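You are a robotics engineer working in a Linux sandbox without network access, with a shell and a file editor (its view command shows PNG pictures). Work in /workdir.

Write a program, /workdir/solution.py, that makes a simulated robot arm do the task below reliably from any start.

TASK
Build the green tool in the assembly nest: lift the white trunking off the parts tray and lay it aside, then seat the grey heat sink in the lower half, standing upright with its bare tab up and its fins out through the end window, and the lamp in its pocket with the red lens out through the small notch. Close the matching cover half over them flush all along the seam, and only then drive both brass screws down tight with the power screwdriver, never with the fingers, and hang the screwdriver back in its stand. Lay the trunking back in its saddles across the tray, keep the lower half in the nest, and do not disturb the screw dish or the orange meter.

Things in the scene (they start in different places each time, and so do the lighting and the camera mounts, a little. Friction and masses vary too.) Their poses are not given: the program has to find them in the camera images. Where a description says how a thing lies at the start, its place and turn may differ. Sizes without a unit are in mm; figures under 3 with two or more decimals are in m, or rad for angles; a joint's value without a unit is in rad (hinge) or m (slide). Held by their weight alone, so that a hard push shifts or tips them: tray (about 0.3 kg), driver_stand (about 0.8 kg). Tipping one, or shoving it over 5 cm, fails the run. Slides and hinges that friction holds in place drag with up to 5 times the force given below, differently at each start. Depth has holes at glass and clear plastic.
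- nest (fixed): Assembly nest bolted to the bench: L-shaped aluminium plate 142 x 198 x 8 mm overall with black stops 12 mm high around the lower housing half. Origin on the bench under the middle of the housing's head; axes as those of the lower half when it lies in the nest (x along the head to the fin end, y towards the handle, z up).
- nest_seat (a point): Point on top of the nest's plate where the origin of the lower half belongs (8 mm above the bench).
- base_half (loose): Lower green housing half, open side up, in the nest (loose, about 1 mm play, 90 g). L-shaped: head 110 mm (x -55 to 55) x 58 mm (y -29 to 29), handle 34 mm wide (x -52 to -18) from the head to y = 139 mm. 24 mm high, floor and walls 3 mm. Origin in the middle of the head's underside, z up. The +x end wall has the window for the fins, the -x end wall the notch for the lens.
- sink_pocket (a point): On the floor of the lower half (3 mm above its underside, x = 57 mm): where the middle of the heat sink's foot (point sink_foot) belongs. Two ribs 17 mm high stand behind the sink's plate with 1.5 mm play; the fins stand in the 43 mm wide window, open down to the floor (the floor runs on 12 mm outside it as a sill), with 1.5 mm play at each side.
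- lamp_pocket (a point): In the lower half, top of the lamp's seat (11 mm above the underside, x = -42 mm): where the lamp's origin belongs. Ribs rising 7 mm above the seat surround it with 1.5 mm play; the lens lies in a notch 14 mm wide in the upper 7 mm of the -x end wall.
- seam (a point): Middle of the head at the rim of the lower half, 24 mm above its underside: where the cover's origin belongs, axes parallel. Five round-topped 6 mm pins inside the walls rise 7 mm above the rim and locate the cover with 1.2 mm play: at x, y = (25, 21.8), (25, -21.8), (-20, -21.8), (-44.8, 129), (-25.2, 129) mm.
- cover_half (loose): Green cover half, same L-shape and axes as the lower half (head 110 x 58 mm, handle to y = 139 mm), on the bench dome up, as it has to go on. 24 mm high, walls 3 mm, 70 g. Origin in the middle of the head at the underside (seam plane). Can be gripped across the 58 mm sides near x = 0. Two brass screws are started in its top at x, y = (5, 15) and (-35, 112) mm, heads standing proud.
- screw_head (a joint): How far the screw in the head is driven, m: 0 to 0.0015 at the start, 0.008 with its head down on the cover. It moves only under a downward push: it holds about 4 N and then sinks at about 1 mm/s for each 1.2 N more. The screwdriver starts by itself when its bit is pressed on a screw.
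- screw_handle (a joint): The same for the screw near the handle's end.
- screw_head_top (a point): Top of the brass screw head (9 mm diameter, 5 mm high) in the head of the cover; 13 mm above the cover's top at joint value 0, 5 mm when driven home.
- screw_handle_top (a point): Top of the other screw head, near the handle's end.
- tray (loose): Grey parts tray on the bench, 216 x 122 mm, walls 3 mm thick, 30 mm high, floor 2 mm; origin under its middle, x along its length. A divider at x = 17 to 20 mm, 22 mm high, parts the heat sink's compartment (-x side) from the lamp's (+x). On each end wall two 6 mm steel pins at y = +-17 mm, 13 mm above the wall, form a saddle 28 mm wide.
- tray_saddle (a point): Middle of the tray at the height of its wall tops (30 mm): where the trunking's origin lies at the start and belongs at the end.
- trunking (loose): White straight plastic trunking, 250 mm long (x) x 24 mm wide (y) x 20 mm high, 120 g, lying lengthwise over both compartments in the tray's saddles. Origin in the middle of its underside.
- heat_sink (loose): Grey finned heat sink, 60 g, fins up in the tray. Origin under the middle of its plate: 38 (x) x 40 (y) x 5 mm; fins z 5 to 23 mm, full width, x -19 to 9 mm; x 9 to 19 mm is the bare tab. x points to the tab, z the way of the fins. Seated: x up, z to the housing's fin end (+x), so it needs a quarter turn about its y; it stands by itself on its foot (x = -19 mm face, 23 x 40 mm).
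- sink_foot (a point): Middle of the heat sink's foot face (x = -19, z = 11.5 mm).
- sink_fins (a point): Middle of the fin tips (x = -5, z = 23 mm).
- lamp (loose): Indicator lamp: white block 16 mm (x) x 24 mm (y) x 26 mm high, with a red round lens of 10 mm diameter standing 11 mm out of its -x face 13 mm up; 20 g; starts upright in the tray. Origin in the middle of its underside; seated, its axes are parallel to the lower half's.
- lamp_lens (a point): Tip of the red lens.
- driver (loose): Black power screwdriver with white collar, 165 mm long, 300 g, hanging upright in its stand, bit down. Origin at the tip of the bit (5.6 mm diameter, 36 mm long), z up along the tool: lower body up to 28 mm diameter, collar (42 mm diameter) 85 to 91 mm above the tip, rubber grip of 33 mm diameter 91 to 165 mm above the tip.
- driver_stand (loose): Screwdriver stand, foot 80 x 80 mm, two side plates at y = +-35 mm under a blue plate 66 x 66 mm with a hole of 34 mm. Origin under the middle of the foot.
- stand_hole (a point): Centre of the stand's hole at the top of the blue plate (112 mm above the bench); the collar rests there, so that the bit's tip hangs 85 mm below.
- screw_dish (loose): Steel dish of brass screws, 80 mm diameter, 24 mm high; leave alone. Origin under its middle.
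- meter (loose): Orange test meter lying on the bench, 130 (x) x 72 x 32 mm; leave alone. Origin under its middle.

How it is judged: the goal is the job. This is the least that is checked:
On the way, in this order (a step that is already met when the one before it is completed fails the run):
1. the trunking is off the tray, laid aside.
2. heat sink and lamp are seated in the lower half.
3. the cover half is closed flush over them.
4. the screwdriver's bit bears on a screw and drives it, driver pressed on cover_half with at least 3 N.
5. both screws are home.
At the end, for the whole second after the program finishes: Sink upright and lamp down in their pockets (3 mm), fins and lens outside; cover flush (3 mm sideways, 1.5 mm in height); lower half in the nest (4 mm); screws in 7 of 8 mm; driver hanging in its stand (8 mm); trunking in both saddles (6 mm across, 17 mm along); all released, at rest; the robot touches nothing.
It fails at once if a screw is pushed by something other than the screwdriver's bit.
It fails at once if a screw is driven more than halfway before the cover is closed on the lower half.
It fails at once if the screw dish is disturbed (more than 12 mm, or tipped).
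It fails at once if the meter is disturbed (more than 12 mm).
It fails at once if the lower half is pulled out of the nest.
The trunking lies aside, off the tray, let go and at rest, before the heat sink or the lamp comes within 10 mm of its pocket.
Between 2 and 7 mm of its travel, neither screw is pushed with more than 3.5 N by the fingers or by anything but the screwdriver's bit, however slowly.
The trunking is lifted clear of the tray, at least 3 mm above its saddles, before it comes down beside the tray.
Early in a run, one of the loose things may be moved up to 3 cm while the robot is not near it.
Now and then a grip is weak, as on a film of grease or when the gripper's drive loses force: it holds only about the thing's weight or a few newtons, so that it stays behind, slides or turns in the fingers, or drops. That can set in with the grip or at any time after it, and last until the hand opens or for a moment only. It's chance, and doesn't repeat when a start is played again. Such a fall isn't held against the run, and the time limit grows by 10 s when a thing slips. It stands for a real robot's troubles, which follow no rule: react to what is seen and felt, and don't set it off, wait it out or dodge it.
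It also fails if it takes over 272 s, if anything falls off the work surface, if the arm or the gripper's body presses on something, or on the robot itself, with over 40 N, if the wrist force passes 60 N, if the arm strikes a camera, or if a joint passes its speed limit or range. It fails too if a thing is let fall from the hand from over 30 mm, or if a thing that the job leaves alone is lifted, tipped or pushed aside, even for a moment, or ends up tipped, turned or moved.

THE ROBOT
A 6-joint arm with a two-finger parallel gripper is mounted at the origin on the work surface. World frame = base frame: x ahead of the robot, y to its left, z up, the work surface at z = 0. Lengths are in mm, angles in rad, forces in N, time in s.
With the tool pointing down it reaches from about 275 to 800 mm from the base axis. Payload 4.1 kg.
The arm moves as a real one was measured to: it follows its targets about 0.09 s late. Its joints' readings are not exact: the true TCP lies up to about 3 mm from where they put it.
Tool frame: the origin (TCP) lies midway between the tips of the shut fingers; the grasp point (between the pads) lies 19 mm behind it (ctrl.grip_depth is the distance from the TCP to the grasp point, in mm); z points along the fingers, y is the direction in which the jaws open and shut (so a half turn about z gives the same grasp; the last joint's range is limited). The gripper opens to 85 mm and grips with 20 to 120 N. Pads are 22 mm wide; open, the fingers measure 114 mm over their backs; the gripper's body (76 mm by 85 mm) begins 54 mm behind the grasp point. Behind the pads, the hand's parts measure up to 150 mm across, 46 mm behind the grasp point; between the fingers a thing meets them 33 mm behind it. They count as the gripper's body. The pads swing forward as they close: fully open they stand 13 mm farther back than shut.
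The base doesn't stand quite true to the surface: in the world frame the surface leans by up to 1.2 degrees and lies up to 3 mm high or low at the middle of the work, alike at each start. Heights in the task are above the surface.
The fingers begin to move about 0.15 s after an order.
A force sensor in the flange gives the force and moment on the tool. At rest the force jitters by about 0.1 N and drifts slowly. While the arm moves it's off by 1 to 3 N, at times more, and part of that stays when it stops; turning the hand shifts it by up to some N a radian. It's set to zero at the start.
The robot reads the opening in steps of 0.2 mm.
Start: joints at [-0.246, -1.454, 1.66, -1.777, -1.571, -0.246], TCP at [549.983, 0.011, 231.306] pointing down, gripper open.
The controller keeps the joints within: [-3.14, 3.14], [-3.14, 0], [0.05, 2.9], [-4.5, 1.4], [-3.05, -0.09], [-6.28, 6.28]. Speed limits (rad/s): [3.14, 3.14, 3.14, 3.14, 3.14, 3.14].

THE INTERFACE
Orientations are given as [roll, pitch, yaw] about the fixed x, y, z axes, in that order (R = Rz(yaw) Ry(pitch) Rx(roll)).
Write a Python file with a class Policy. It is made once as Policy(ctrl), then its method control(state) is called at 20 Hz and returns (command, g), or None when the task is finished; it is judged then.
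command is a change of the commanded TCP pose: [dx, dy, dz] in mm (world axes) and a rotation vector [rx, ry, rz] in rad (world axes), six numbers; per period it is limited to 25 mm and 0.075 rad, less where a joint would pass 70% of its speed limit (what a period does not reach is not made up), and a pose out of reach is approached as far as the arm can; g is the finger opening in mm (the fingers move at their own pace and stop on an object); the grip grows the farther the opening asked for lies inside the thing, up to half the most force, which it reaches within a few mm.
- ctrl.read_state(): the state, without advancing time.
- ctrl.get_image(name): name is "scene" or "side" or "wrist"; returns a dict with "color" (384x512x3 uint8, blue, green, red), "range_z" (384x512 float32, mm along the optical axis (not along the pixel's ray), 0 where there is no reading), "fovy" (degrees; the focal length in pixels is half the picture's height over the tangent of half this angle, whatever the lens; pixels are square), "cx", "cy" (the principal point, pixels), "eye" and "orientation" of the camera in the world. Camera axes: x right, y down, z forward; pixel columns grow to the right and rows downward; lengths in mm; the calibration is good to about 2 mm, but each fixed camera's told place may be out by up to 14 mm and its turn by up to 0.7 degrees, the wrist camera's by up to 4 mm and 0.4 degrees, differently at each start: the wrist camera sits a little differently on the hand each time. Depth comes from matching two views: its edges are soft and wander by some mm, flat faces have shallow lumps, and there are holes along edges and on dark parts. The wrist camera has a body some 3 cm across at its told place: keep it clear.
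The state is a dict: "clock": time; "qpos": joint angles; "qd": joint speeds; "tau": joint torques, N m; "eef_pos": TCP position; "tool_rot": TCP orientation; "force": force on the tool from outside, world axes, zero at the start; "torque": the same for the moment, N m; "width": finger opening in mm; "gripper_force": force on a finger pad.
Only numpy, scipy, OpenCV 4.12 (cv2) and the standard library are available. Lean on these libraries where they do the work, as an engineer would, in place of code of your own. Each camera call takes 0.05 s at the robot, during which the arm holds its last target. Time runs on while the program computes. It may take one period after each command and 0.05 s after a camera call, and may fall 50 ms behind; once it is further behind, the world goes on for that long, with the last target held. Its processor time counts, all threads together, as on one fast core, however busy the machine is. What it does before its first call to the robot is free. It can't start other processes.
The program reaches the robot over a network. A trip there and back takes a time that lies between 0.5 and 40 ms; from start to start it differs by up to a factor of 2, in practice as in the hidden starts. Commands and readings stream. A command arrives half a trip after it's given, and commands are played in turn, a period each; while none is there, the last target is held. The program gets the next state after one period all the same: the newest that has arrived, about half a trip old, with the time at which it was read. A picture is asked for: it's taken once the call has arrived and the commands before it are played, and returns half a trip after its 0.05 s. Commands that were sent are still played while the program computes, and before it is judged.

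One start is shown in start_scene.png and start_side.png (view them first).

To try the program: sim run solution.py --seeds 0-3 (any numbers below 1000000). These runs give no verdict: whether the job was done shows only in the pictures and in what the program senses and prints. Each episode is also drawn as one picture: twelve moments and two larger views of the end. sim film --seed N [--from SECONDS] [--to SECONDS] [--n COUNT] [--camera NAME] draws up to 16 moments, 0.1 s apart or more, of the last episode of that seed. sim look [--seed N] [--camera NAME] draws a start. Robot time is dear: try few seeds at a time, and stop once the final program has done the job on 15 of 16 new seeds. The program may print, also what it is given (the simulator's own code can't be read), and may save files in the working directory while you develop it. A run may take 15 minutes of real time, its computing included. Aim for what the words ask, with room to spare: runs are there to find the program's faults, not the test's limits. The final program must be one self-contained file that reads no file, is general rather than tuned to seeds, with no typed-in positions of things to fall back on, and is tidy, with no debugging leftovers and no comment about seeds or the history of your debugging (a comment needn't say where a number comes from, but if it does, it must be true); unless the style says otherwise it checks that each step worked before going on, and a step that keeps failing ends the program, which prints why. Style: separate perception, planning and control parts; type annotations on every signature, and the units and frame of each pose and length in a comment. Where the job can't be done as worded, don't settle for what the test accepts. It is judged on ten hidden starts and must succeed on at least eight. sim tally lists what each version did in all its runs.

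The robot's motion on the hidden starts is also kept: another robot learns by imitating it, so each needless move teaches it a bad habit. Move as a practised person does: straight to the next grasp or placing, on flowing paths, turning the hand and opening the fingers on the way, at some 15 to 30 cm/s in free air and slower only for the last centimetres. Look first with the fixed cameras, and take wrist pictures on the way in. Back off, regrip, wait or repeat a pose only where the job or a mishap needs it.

View /workdir/start_scene.png

View /workdir/start_side.png

```bash
cd /workdir; ls -la; sim --help; sim run --help; sim film --help; sim look --help; nproc; python3 -V; python3 -c "import scipy,numpy,cv2;print(scipy.__version__,numpy.__version__,cv2.__version__)"; pip list 2>/dev/null
```

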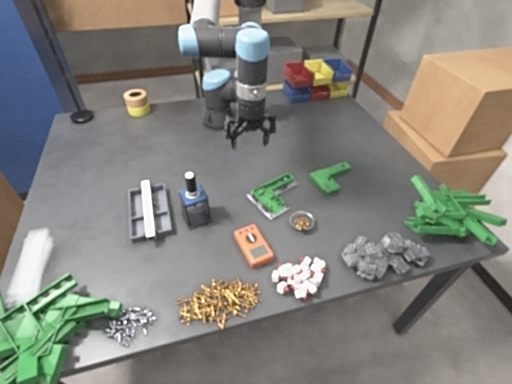

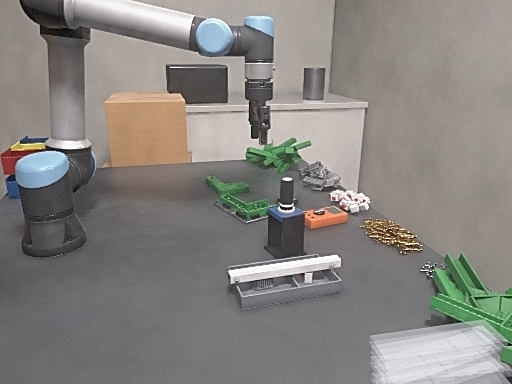

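```text
total 572
drwxr-xr-x  3 agent agent   4096 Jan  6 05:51 .
drwxr-xr-x 23 root  root    4096 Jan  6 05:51 ..
drwxr-xr-x  2 agent agent   4096 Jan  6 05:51 pics
-rw-r--r--  1 agent agent 291104 Jan  1  1970 start_scene.png
-rw-r--r--  1 agent agent 277984 Jan  1  1970 start_side.png
usage: sim [-h] {run,look,film,tally} ...

positional arguments:
  {run,look,film,tally}

options:
  -h, --help            show this help message and exit
usage: sim run [-h] [--seeds SEEDS] [--film] program

positional arguments:
  program

options:
  -h, --help     show this help message and exit
  --seeds SEEDS
  --film
usage: sim film [-h] [--seed SEED] [--from START] [--to STOP] [--n N]
                [--camera CAMERA]

options:
  -h, --help       show this help message and exit
  --seed SEED
  --from START
  --to STOP
  --n N
  --camera CAMERA
usage: sim look [-h] [--seed SEED] [--camera CAMERA]

options:
  -h, --help       show this help message and exit
  --seed SEED
  --camera CAMERA
4
Python 3.13.15
1.16.1 2.3.5 4.12.0
```

```bash
cd /workdir; ls pics; sim tally; for s in 1 2 3; do sim look --seed $s; done; sim look --seed 1 --camera wrist; ls pics
```

```text
no runs yet
picture: /workdir/pics/look_1.png
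picture: /workdir/pics/look_2.png
picture: /workdir/pics/look_3.png
picture: /workdir/pics/look_4.png
look_1.png
look_2.png
look_3.png
look_4.png
```

View /workdir/pics/look_1.png

View /workdir/pics/look_2.png

View /workdir/pics/look_3.png

View /workdir/pics/look_4.png

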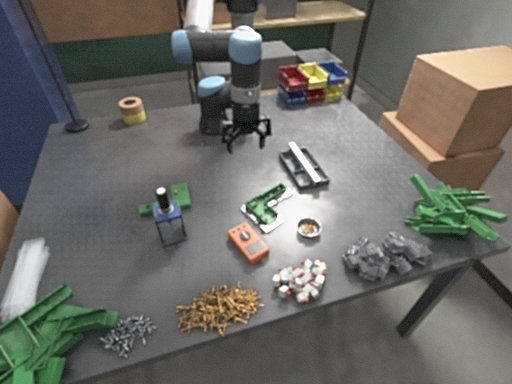

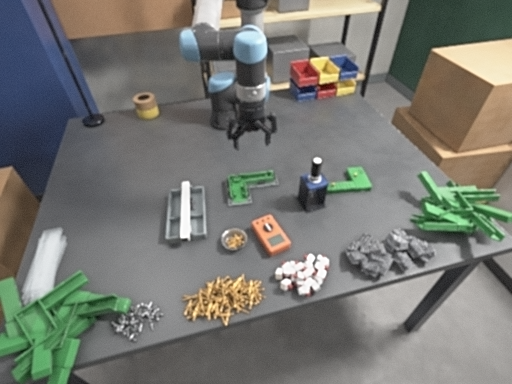

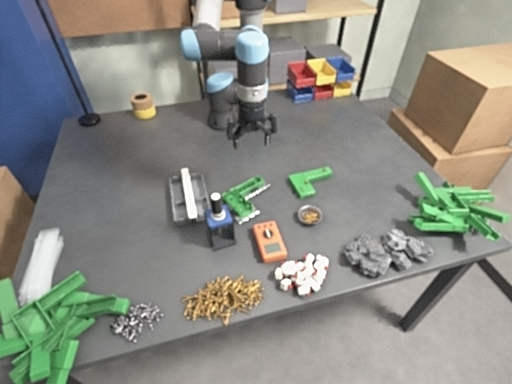

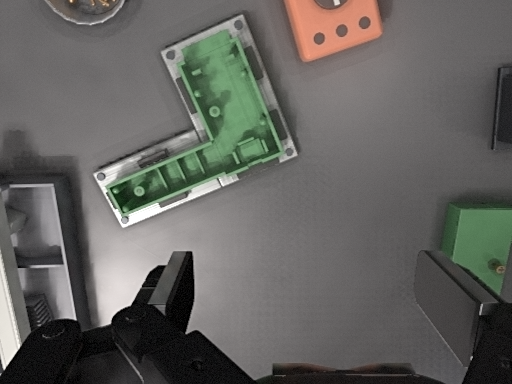

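```bash
cd /workdir; mkdir -p dev data; cat > dev/cap.py <<'E'
import numpy as np, pickle, time, os
class Policy:
    def __init__(s, ctrl):
        s.c=ctrl
    def control(s, st):
        d={n:s.c.get_image(n) for n in ("scene","side","wrist")}
        d['st']=st
        k=len([f for f in os.listdir('/workdir/data') if f.startswith('cap')])
        name='/workdir/data/cap_%d_%d.pkl'%(int(time.time()),os.getpid())
        pickle.dump(d,open(name,'wb'))
        print(name, st, s.c.grip_depth, [a for a in dir(s.c) if a[0]!='_'])
        for n in ("scene","side","wrist"):
            print(n,{k:v for k,v in d[n].items() if k not in('color','range_z')})
        return None
E
time sim run dev/cap.py --seeds 0-1; ls data pics
```

```text
seed 0: ran (1.47 s)
  peaks (forces smoothed over 0.04 s; joint_speed as a share of its limit): {'wrist_N': 0.02, 'joint_speed': 0.0}
  printed:
    /workdir/data/cap_1799214775_1109.pkl {'clock': 0.0, 'qpos': array([-0.24612 , -1.453512,  1.660032, -1.777296, -1.5708  , -0.246132]), 'qd': array([ 0.00075148, -0.00060353, -0.00192676, -0.00023534, -0.00154329,
           -0.00015954]), 'tau': array([-4.12334735e-01, -2.75055641e+01, -2.27260463e+01, -2.53493565e+00,
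           -1.78774859e-02,  2.09689756e-03]), 'eef_pos': array([5.49970266e+02, 2.82603355e-03, 2.31296651e+02]), 'tool_rot': array([-3.14159126e+00,  2.06091810e-05,  1.20000517e-05]), 'force': array([0., 0., 0.]), 'torque': array([-7.81701398e-05, -1.09987884e-03,  6.65328149e-04]), 'gripper_force': 0.0, 'width': 85.34} 18.700000000000003 ['MotionError', 'get_image', 'grip_depth', 'read_state']
    scene {'fovy': 64.46478073996457, 'cx': 254.1890889286109, 'cy': 188.0783667681018, 'eye': array([1259.78839948, -186.57286275,  810.00804904]), 'orientation': array([-2.33815084, -0.01707224,  1.30511434])}
    side {'fovy': 51.06051792416807, 'cx': 258.288438236971, 'cy': 190.37525087904947, 'eye': array([  286.11456422, -1045.42822221,   443.95043998]), 'orientation': array([-1.88637386,  0.00792924, -0.26188578])}
    wrist {'fovy': 54.70002969339754, 'cx': 254.1309622048068, 'cy': 186.65170170477828, 'eye': array([619.38755525,  22.06014788, 373.47924167]), 'orientation': array([ 2.86528937e+00,  6.85540708e-04, -1.56981601e+00])}
seed 1: ran (1.47 s)
  peaks (forces smoothed over 0.04 s; joint_speed as a share of its limit): {'wrist_N': 0.02, 'joint_speed': 0.0}
  printed:
    /workdir/data/cap_1799214774_1110.pkl {'clock': 0.0, 'qpos': array([-0.246096, -1.453488,  1.660008, -1.777308, -1.5708  , -0.246096]), 'qd': array([-0.0003967 ,  0.00020585, -0.00168188,  0.00038658,  0.00165173,
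            0.0012892 ]), 'tau': array([-4.11204535e-01, -2.75123984e+01, -2.27234668e+01, -2.53416166e+00,
           -1.21182364e-02,  4.86557936e-03]), 'eef_pos': array([5.49983272e+02, 1.27582054e-02, 2.31296657e+02]), 'tool_rot': array([3.14159112e+00, 8.97078027e-06, 8.41149372e-12]), 'force': array([0., 0., 0.]), 'torque': array([0.01274822, 0.00849832, 0.00480367]), 'gripper_force': 0.0, 'width': 85.34} 18.700000000000003 ['MotionError', 'get_image', 'grip_depth', 'read_state']
    scene {'fovy': 64.46478073996457, 'cx': 254.1890889286109, 'cy': 188.0783667681018, 'eye': array([1266.07750972, -207.41606142,  765.24441116]), 'orientation': array([-2.3131186 , -0.01761739,  1.27314095])}
    side {'fovy': 51.06051792416807, 'cx': 258.288438236971, 'cy': 190.37525087904947, 'eye': array([  285.68455088, -1031.77367937,   460.56088233]), 'orientation': array([-1.90549331,  0.03909156, -0.2752416 ])}
    wrist {'fovy': 54.70002969339754, 'cx': 254.1309622048068, 'cy': 186.65170170477828, 'eye': array([619.38774045,  22.06180431, 373.48008968]), 'orientation': array([ 2.86528950e+00,  6.85349599e-04, -1.56981610e+00])}
2 run
data:
cap_1799214774_1110.pkl
cap_1799214775_1109.pkl

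pics:
look_1.png
look_2.png
look_3.png
look_4.png

real	0m7.587s
user	0m0.039s
sys	0m0.008s
```

```bash
cd /workdir; cat > dev/util.py <<'E'
import numpy as np, cv2, pickle
from scipy.spatial.transform import Rotation as Rot
def cloud(im):
    d=im['range_z']; f=192/np.tan(np.radians(im['fovy'])/2)
    v,u=np.mgrid[:384,:512]
    P=np.stack([(u-im['cx'])/f*d,(v-im['cy'])/f*d,d],-1)
    R=Rot.from_euler('xyz',im['orientation']).as_matrix()
    return P@R.T+im['eye'], d>0
def zvis(z,ok,lo=-10,hi=60):
    c=cv2.applyColorMap((np.clip((z-lo)/(hi-lo),0,1)*255).astype(np.uint8),cv2.COLORMAP_TURBO); c[~ok]=0; return c
def up(i,k=2): return cv2.resize(i,None,fx=k,fy=k,interpolation=cv2.INTER_CUBIC)
E
cat > dev/v1.py <<'E'
import sys; sys.path.insert(0,'dev')
from util import *
d=pickle.load(open(sys.argv[1],'rb'))
rows=[]
for n in ('scene','side','wrist'):
    P,ok=cloud(d[n]); rows.append(np.hstack([d[n]['color'],zvis(P[...,2],ok,-20,60)]))
cv2.imwrite('pics/v.png',up(np.vstack(rows),1.6))
E
python3 dev/v1.py data/cap_1799214774_1110.pkl
```

View /workdir/pics/v.png

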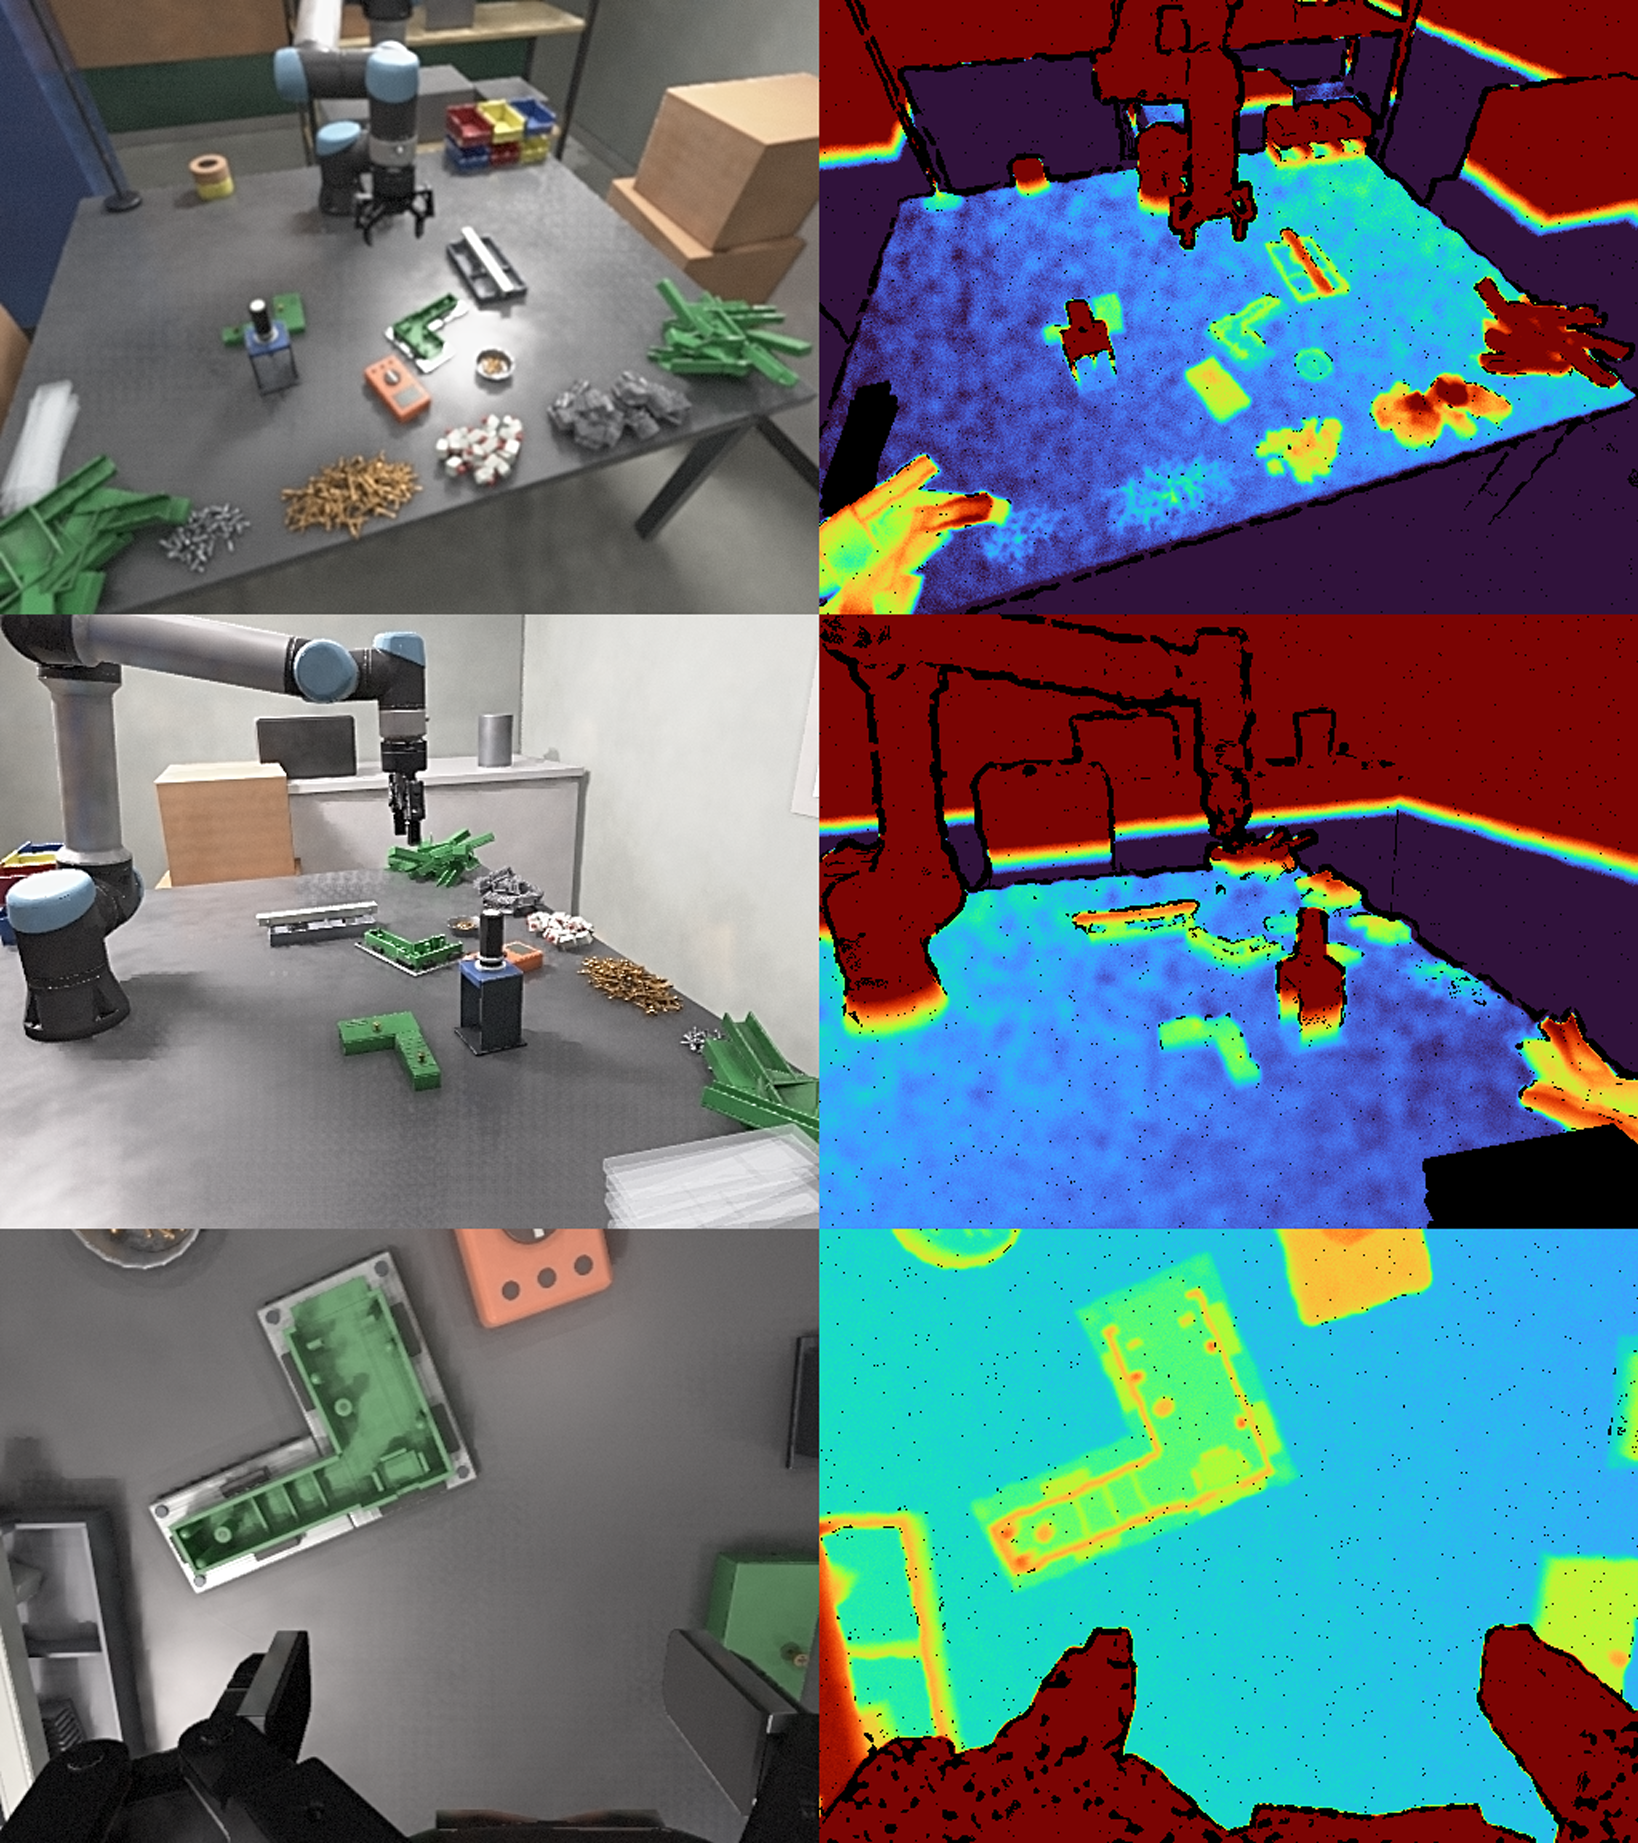

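```bash
cd /workdir; sed -i '/print(n,/d;/for n in ("scene","side","wrist"):$/d;s/print(name, st.*/print(name)/' dev/cap.py; cat dev/cap.py; sim run dev/cap.py --seeds 2-19 > data/caplog.txt; python3 - <<'E'
import re,os
t=open('/workdir/data/caplog.txt').read()
for s,f in re.findall(r'seed (\d+):.*?(/workdir/data/cap\S+)',t,re.S): os.rename(f,'/workdir/data/s%s.pkl'%s)
os.rename('/workdir/data/cap_1799214775_1109.pkl','/workdir/data/s0.pkl');os.rename('/workdir/data/cap_1799214774_1110.pkl','/workdir/data/s1.pkl')
E
cat > dev/v2.py <<'E'
import sys; sys.path.insert(0,'dev')
from util import *
tiles=[]
for s in range(20):
    d=pickle.load(open(f'data/s{s}.pkl','rb'))
    P,ok=cloud(d['scene']); c=d['scene']['color'][ok]; P=P[ok]
    m=(P[:,2]<230)&(P[:,2]>-40); P=P[m]; c=c[m]; o=np.argsort(P[:,2]); P=P[o];c=c[o]
    img=np.zeros((330,520,3),np.uint8)
    r=((1000-P[:,0])/2.5).astype(int); q=((650-P[:,1])/2.5).astype(int)
    for dr in(0,1):
      for dq in (0,1):
        m=(r+dr>=0)&(r+dr<330)&(q+dq>=0)&(q+dq<520); img[r[m]+dr,q[m]+dq]=c[m]
    for R in (400,600,800): cv2.circle(img,(260,400),int(R/2.5),(0,255,255),1)
    cv2.putText(img,str(s),(5,320),0,.8,(255,255,255),2)
    tiles.append(img)
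cv2.imwrite('pics/v.png',np.vstack([np.hstack(tiles[i:i+4]) for i in range(0,20,4)]))
E
python3 dev/v2.py
```

View /workdir/pics/v.png

```text
import numpy as np, pickle, time, os
class Policy:
    def __init__(s, ctrl):
        s.c=ctrl
    def control(s, st):
        d={n:s.c.get_image(n) for n in ("scene","side","wrist")}
        d['st']=st
        k=len([f for f in os.listdir('/workdir/data') if f.startswith('cap')])
        name='/workdir/data/cap_%d_%d.pkl'%(int(time.time()),os.getpid())
        pickle.dump(d,open(name,'wb'))
        print(name)
        return None
```

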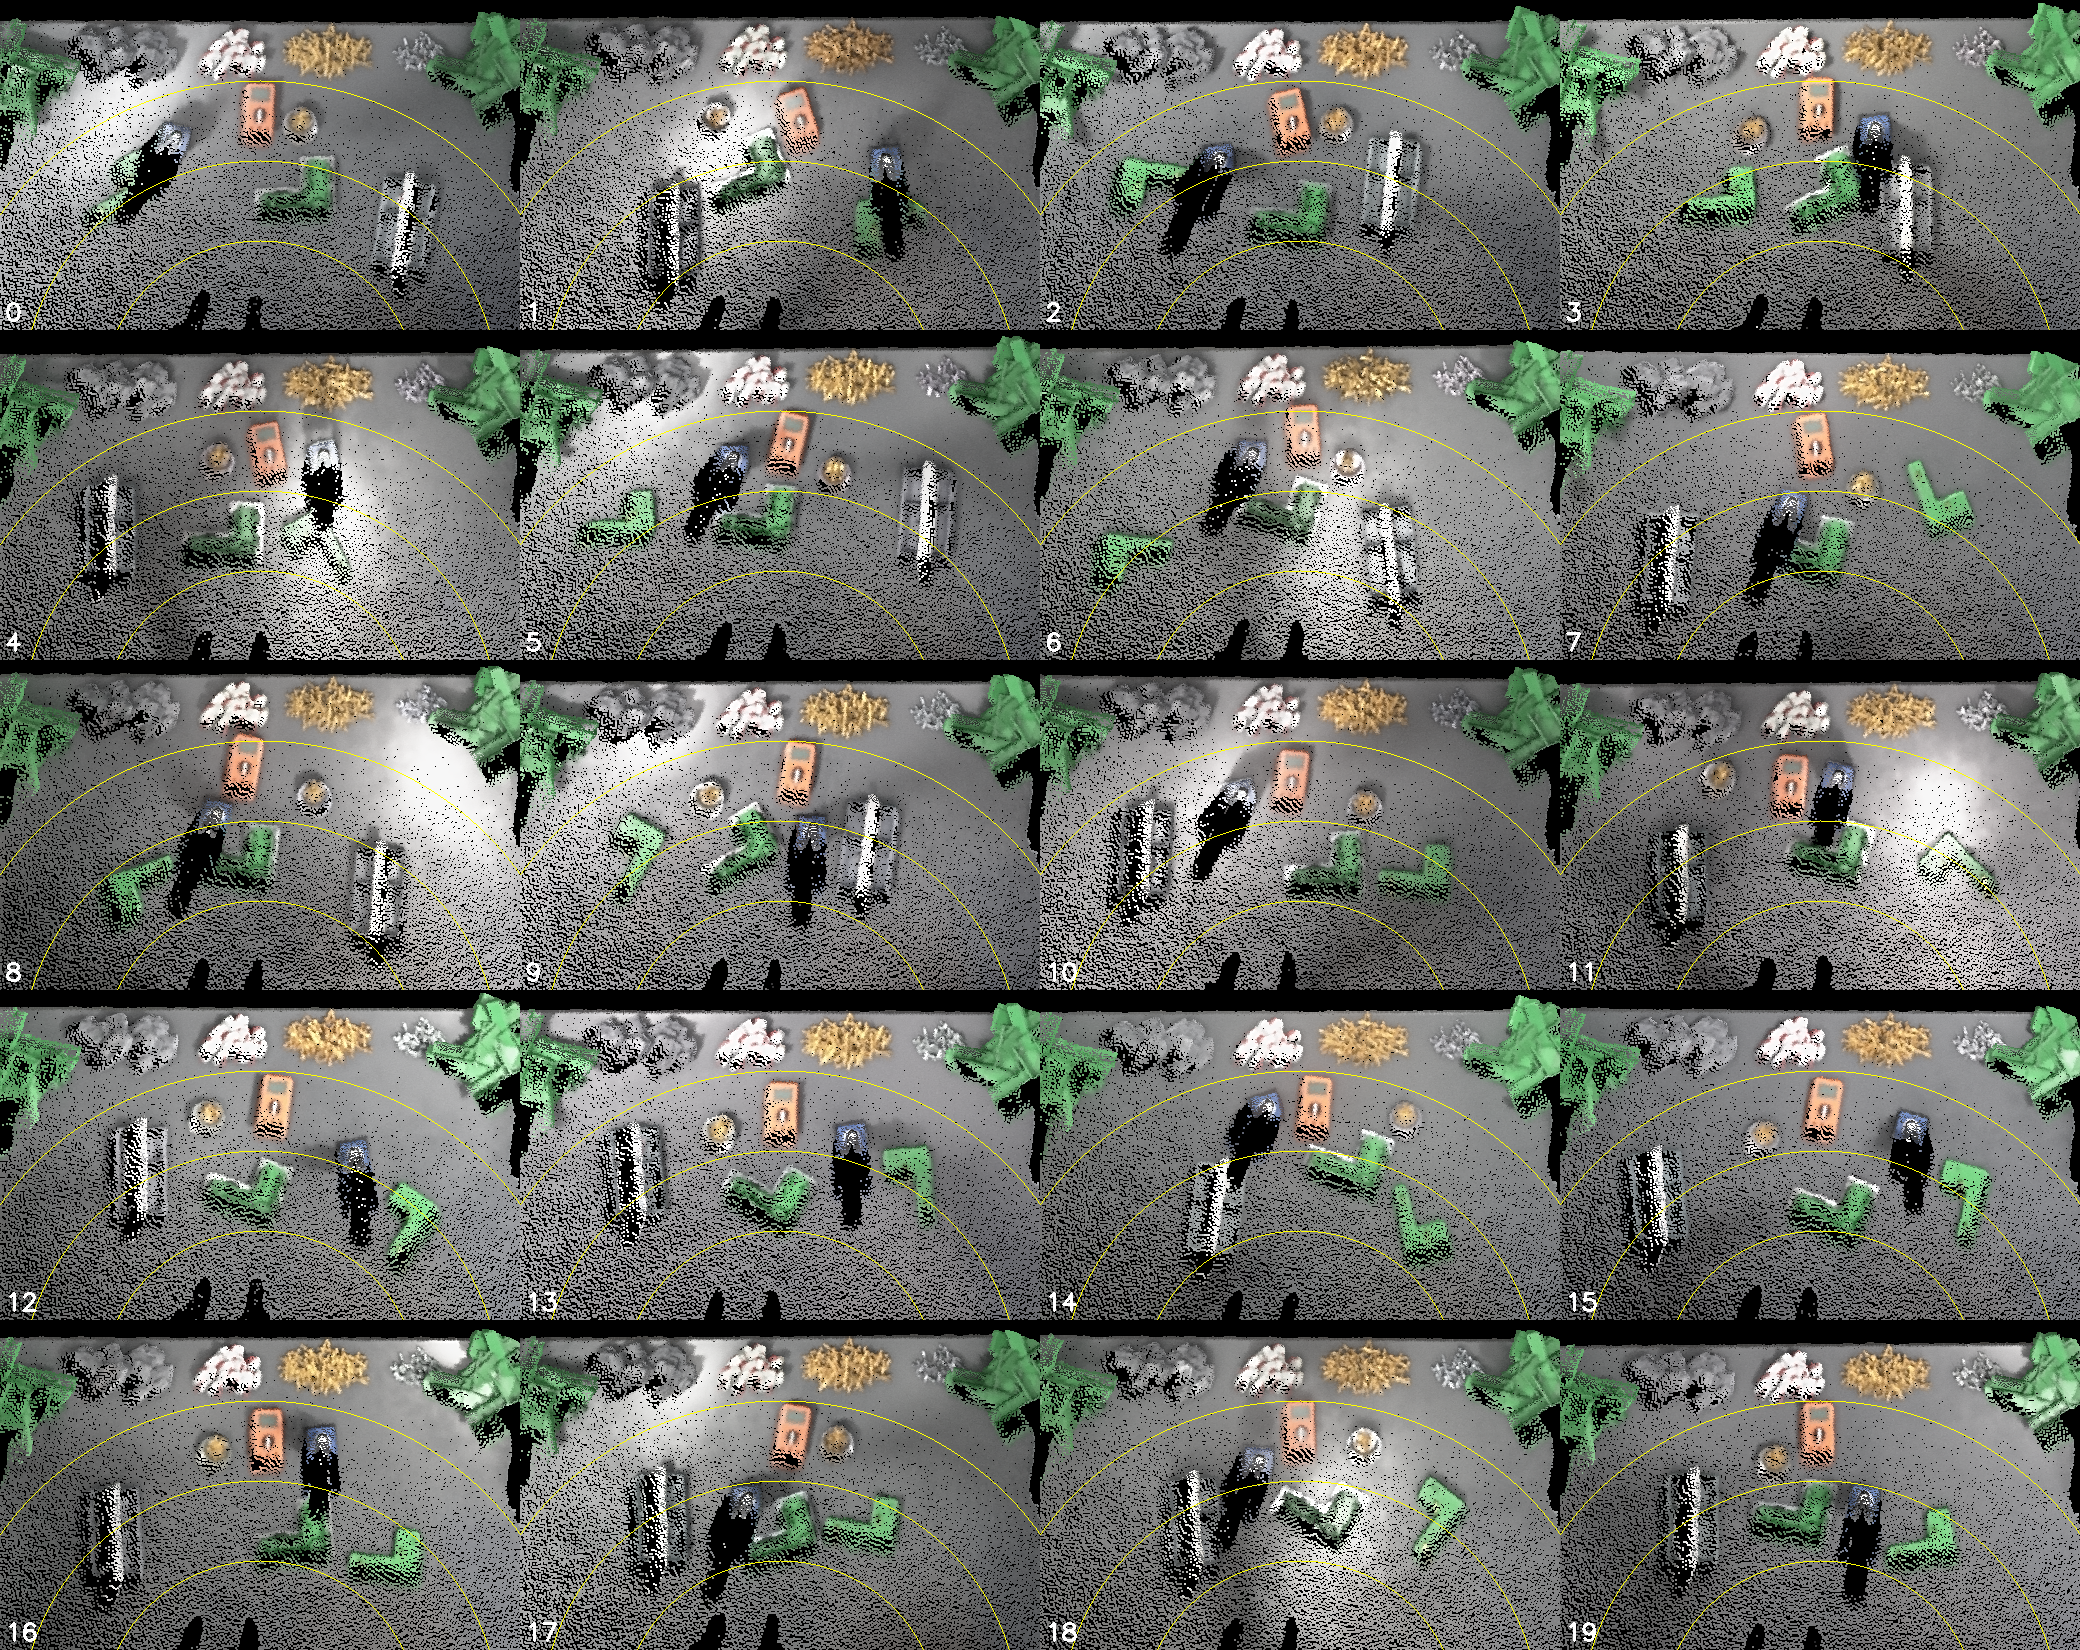

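```bash
cd /workdir; cat > dev/explore.py <<'E'
import numpy as np, pickle, time, os, cv2
from scipy.spatial.transform import Rotation as Rot
def cloud(im):
    d=im['range_z']; f=192/np.tan(np.radians(im['fovy'])/2)
    v,u=np.mgrid[:384,:512]
    P=np.stack([(u-im['cx'])/f*d,(v-im['cy'])/f*d,d],-1)
    R=Rot.from_euler('xyz',im['orientation']).as_matrix()
    return P@R.T+im['eye'], d>0
def down(yaw,tilt=0): return Rot.from_euler('z',yaw)*Rot.from_euler('y',tilt)*Rot.from_euler('x',np.pi)
class Policy:
    def __init__(s, ctrl):
        s.c=ctrl; s.gen=None; s.g=85; s.pics=[]; s.log=[]
    def pic(s,tag,cam='wrist'):
        im=s.c.get_image(cam); im['tag']=tag; im['st']=s.c.read_state(); im['st0']=s.st; s.pics.append(im); return im
    def move(s,p,R=None,v=200,snap=None):
        p=np.array(p,float); R=s.R if R is None else R
        d=p-s.p; r=(R*s.R.inv()).as_rotvec()
        n=int(max(np.linalg.norm(d)/v,np.linalg.norm(r)/0.7,0.3)*20)+1
        t=np.linspace(0,1,n+1); u=t*t*(3-2*t)
        for i,k in enumerate(np.diff(u)):
            if snap and i==n//2: s.pic(snap)
            yield np.r_[d*k,r*k]
        s.p=p; s.R=R
    def wait(s,n):
        for _ in range(n): yield np.zeros(6)
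    def look(s,tag,p,R=None,snap=None):
        yield from s.move(p,R,snap=snap); yield from s.wait(5); return s.pic(tag)
    def run(s):
        s.p=s.st['eef_pos'].copy(); s.R=Rot.from_euler('xyz',s.st['tool_rot'])
        s.pic('scene','scene'); s.pic('side','side'); s.pic('start')
        for h in (150,90,50): yield from s.look('nest%d'%h,[470,-10,h],down(0))
        for a in (90,180,-90): yield from s.look('nestyaw%d'%a,[490,10,150],down(np.radians(a*0.999)) if a!=-90 else down(0)) 
        for w in (58,40,24,0):
            s.g=w; yield from s.wait(14); s.pic('w%d'%w)
        s.g=60
        yield from s.look('tilt',[540,-35,90],down(0,np.radians(45)),snap='moving')
        im=yield from s.look('trunk170',[520,-230,170],down(0))
        P,ok=cloud(im); m=ok&(P[...,2]>40)&(P[...,2]<65)&(im['color'].min(2)>150); Q=P[m]
        (cx,cy),(a,b),ang=cv2.minAreaRect(Q[:,:2].astype(np.float32)); ang=np.radians(ang+(90 if b>a else 0)); ang=(ang+np.pi/2)%np.pi-np.pi/2
        print(cx,cy,a,b,ang,np.median(Q[:,2])); zt=np.median(Q[:,2])
        ax=np.array([np.cos(ang),np.sin(ang)]); t=(Q[:,:2]-[cx,cy])@ax; c=np.array([cx,cy])+ax*(np.percentile(t,99.8)-125)
        yield from s.look('trunk100',[*c,100],down(ang))
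        yield from s.move([*c,zt-16]); s.g=10; yield from s.wait(16); s.pic('trunkheld')
        yield from s.move([*c,110]); yield from s.move([c[0]-30,c[1]-130,110]); yield from s.move([c[0]-30,c[1]-130,zt-45]); s.g=60; yield from s.wait(10)
        yield from s.move([c[0]-30,c[1]-130,100])
        yield from s.look('tray170',[*c,170]); s.g=85
        yield from s.look('tray90a',[*(c+ax*50),90]); yield from s.look('tray90b',[*(c-ax*60),90])
        yield from s.move([450,-100,250])
        yield from s.look('driver250',[580,205,250],down(0)); yield from s.look('driver215',[590,205,215],down(0))
        yield from s.move([560,400,250])
        yield from s.look('cover170',[560,390,170],down(0))
        yield from s.look('cover80',[560,415,90],down(-np.pi/2))
        pickle.dump((s.pics,s.log),open('/workdir/data/explore.pkl','wb'))
    def control(s, st):
        s.st=st
        if s.gen is None: s.gen=s.run()
        c=next(s.gen,None)
        s.log.append((st,c,s.g))
        return None if c is None else (c,s.g)
E
time sim run dev/explore.py --seeds 2; ls pics
```

```text
seed 2: ran (37.07 s)
  peaks (forces smoothed over 0.04 s; joint_speed as a share of its limit): {'wrist_N': 2.59, 'joint_speed': 0.5}
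  printed:
    562.1653442382812 -168.31674194335938 225.80044555664062 212.5963134765625 1.1959350980775234 49.3436268339438
seed 2 drawn, picture: /workdir/pics/film_21_2.png
1 run
film_21_2.png
look_1.png
look_2.png
look_3.png
look_4.png
v.png

real	1m0.867s
user	0m0.045s
sys	0m0.018s
```

View /workdir/pics/film_21_2.png

```bash
cd /workdir; cat > dev/v3.py <<'E'
import sys; sys.path.insert(0,'dev')
from util import *
pics,log=pickle.load(open('data/explore.pkl','rb'))
t=[]
for im in pics[2:]:
    c=im['color'].copy(); cv2.putText(c,im['tag'],(5,20),0,.7,(0,255,255),2); t.append(c)
while len(t)%4: t.append(t[0]*0)
cv2.imwrite('pics/v.png',np.vstack([np.hstack(t[i:i+4]) for i in range(0,len(t),4)]))
E
python3 dev/v3.py
```

View /workdir/pics/v.png

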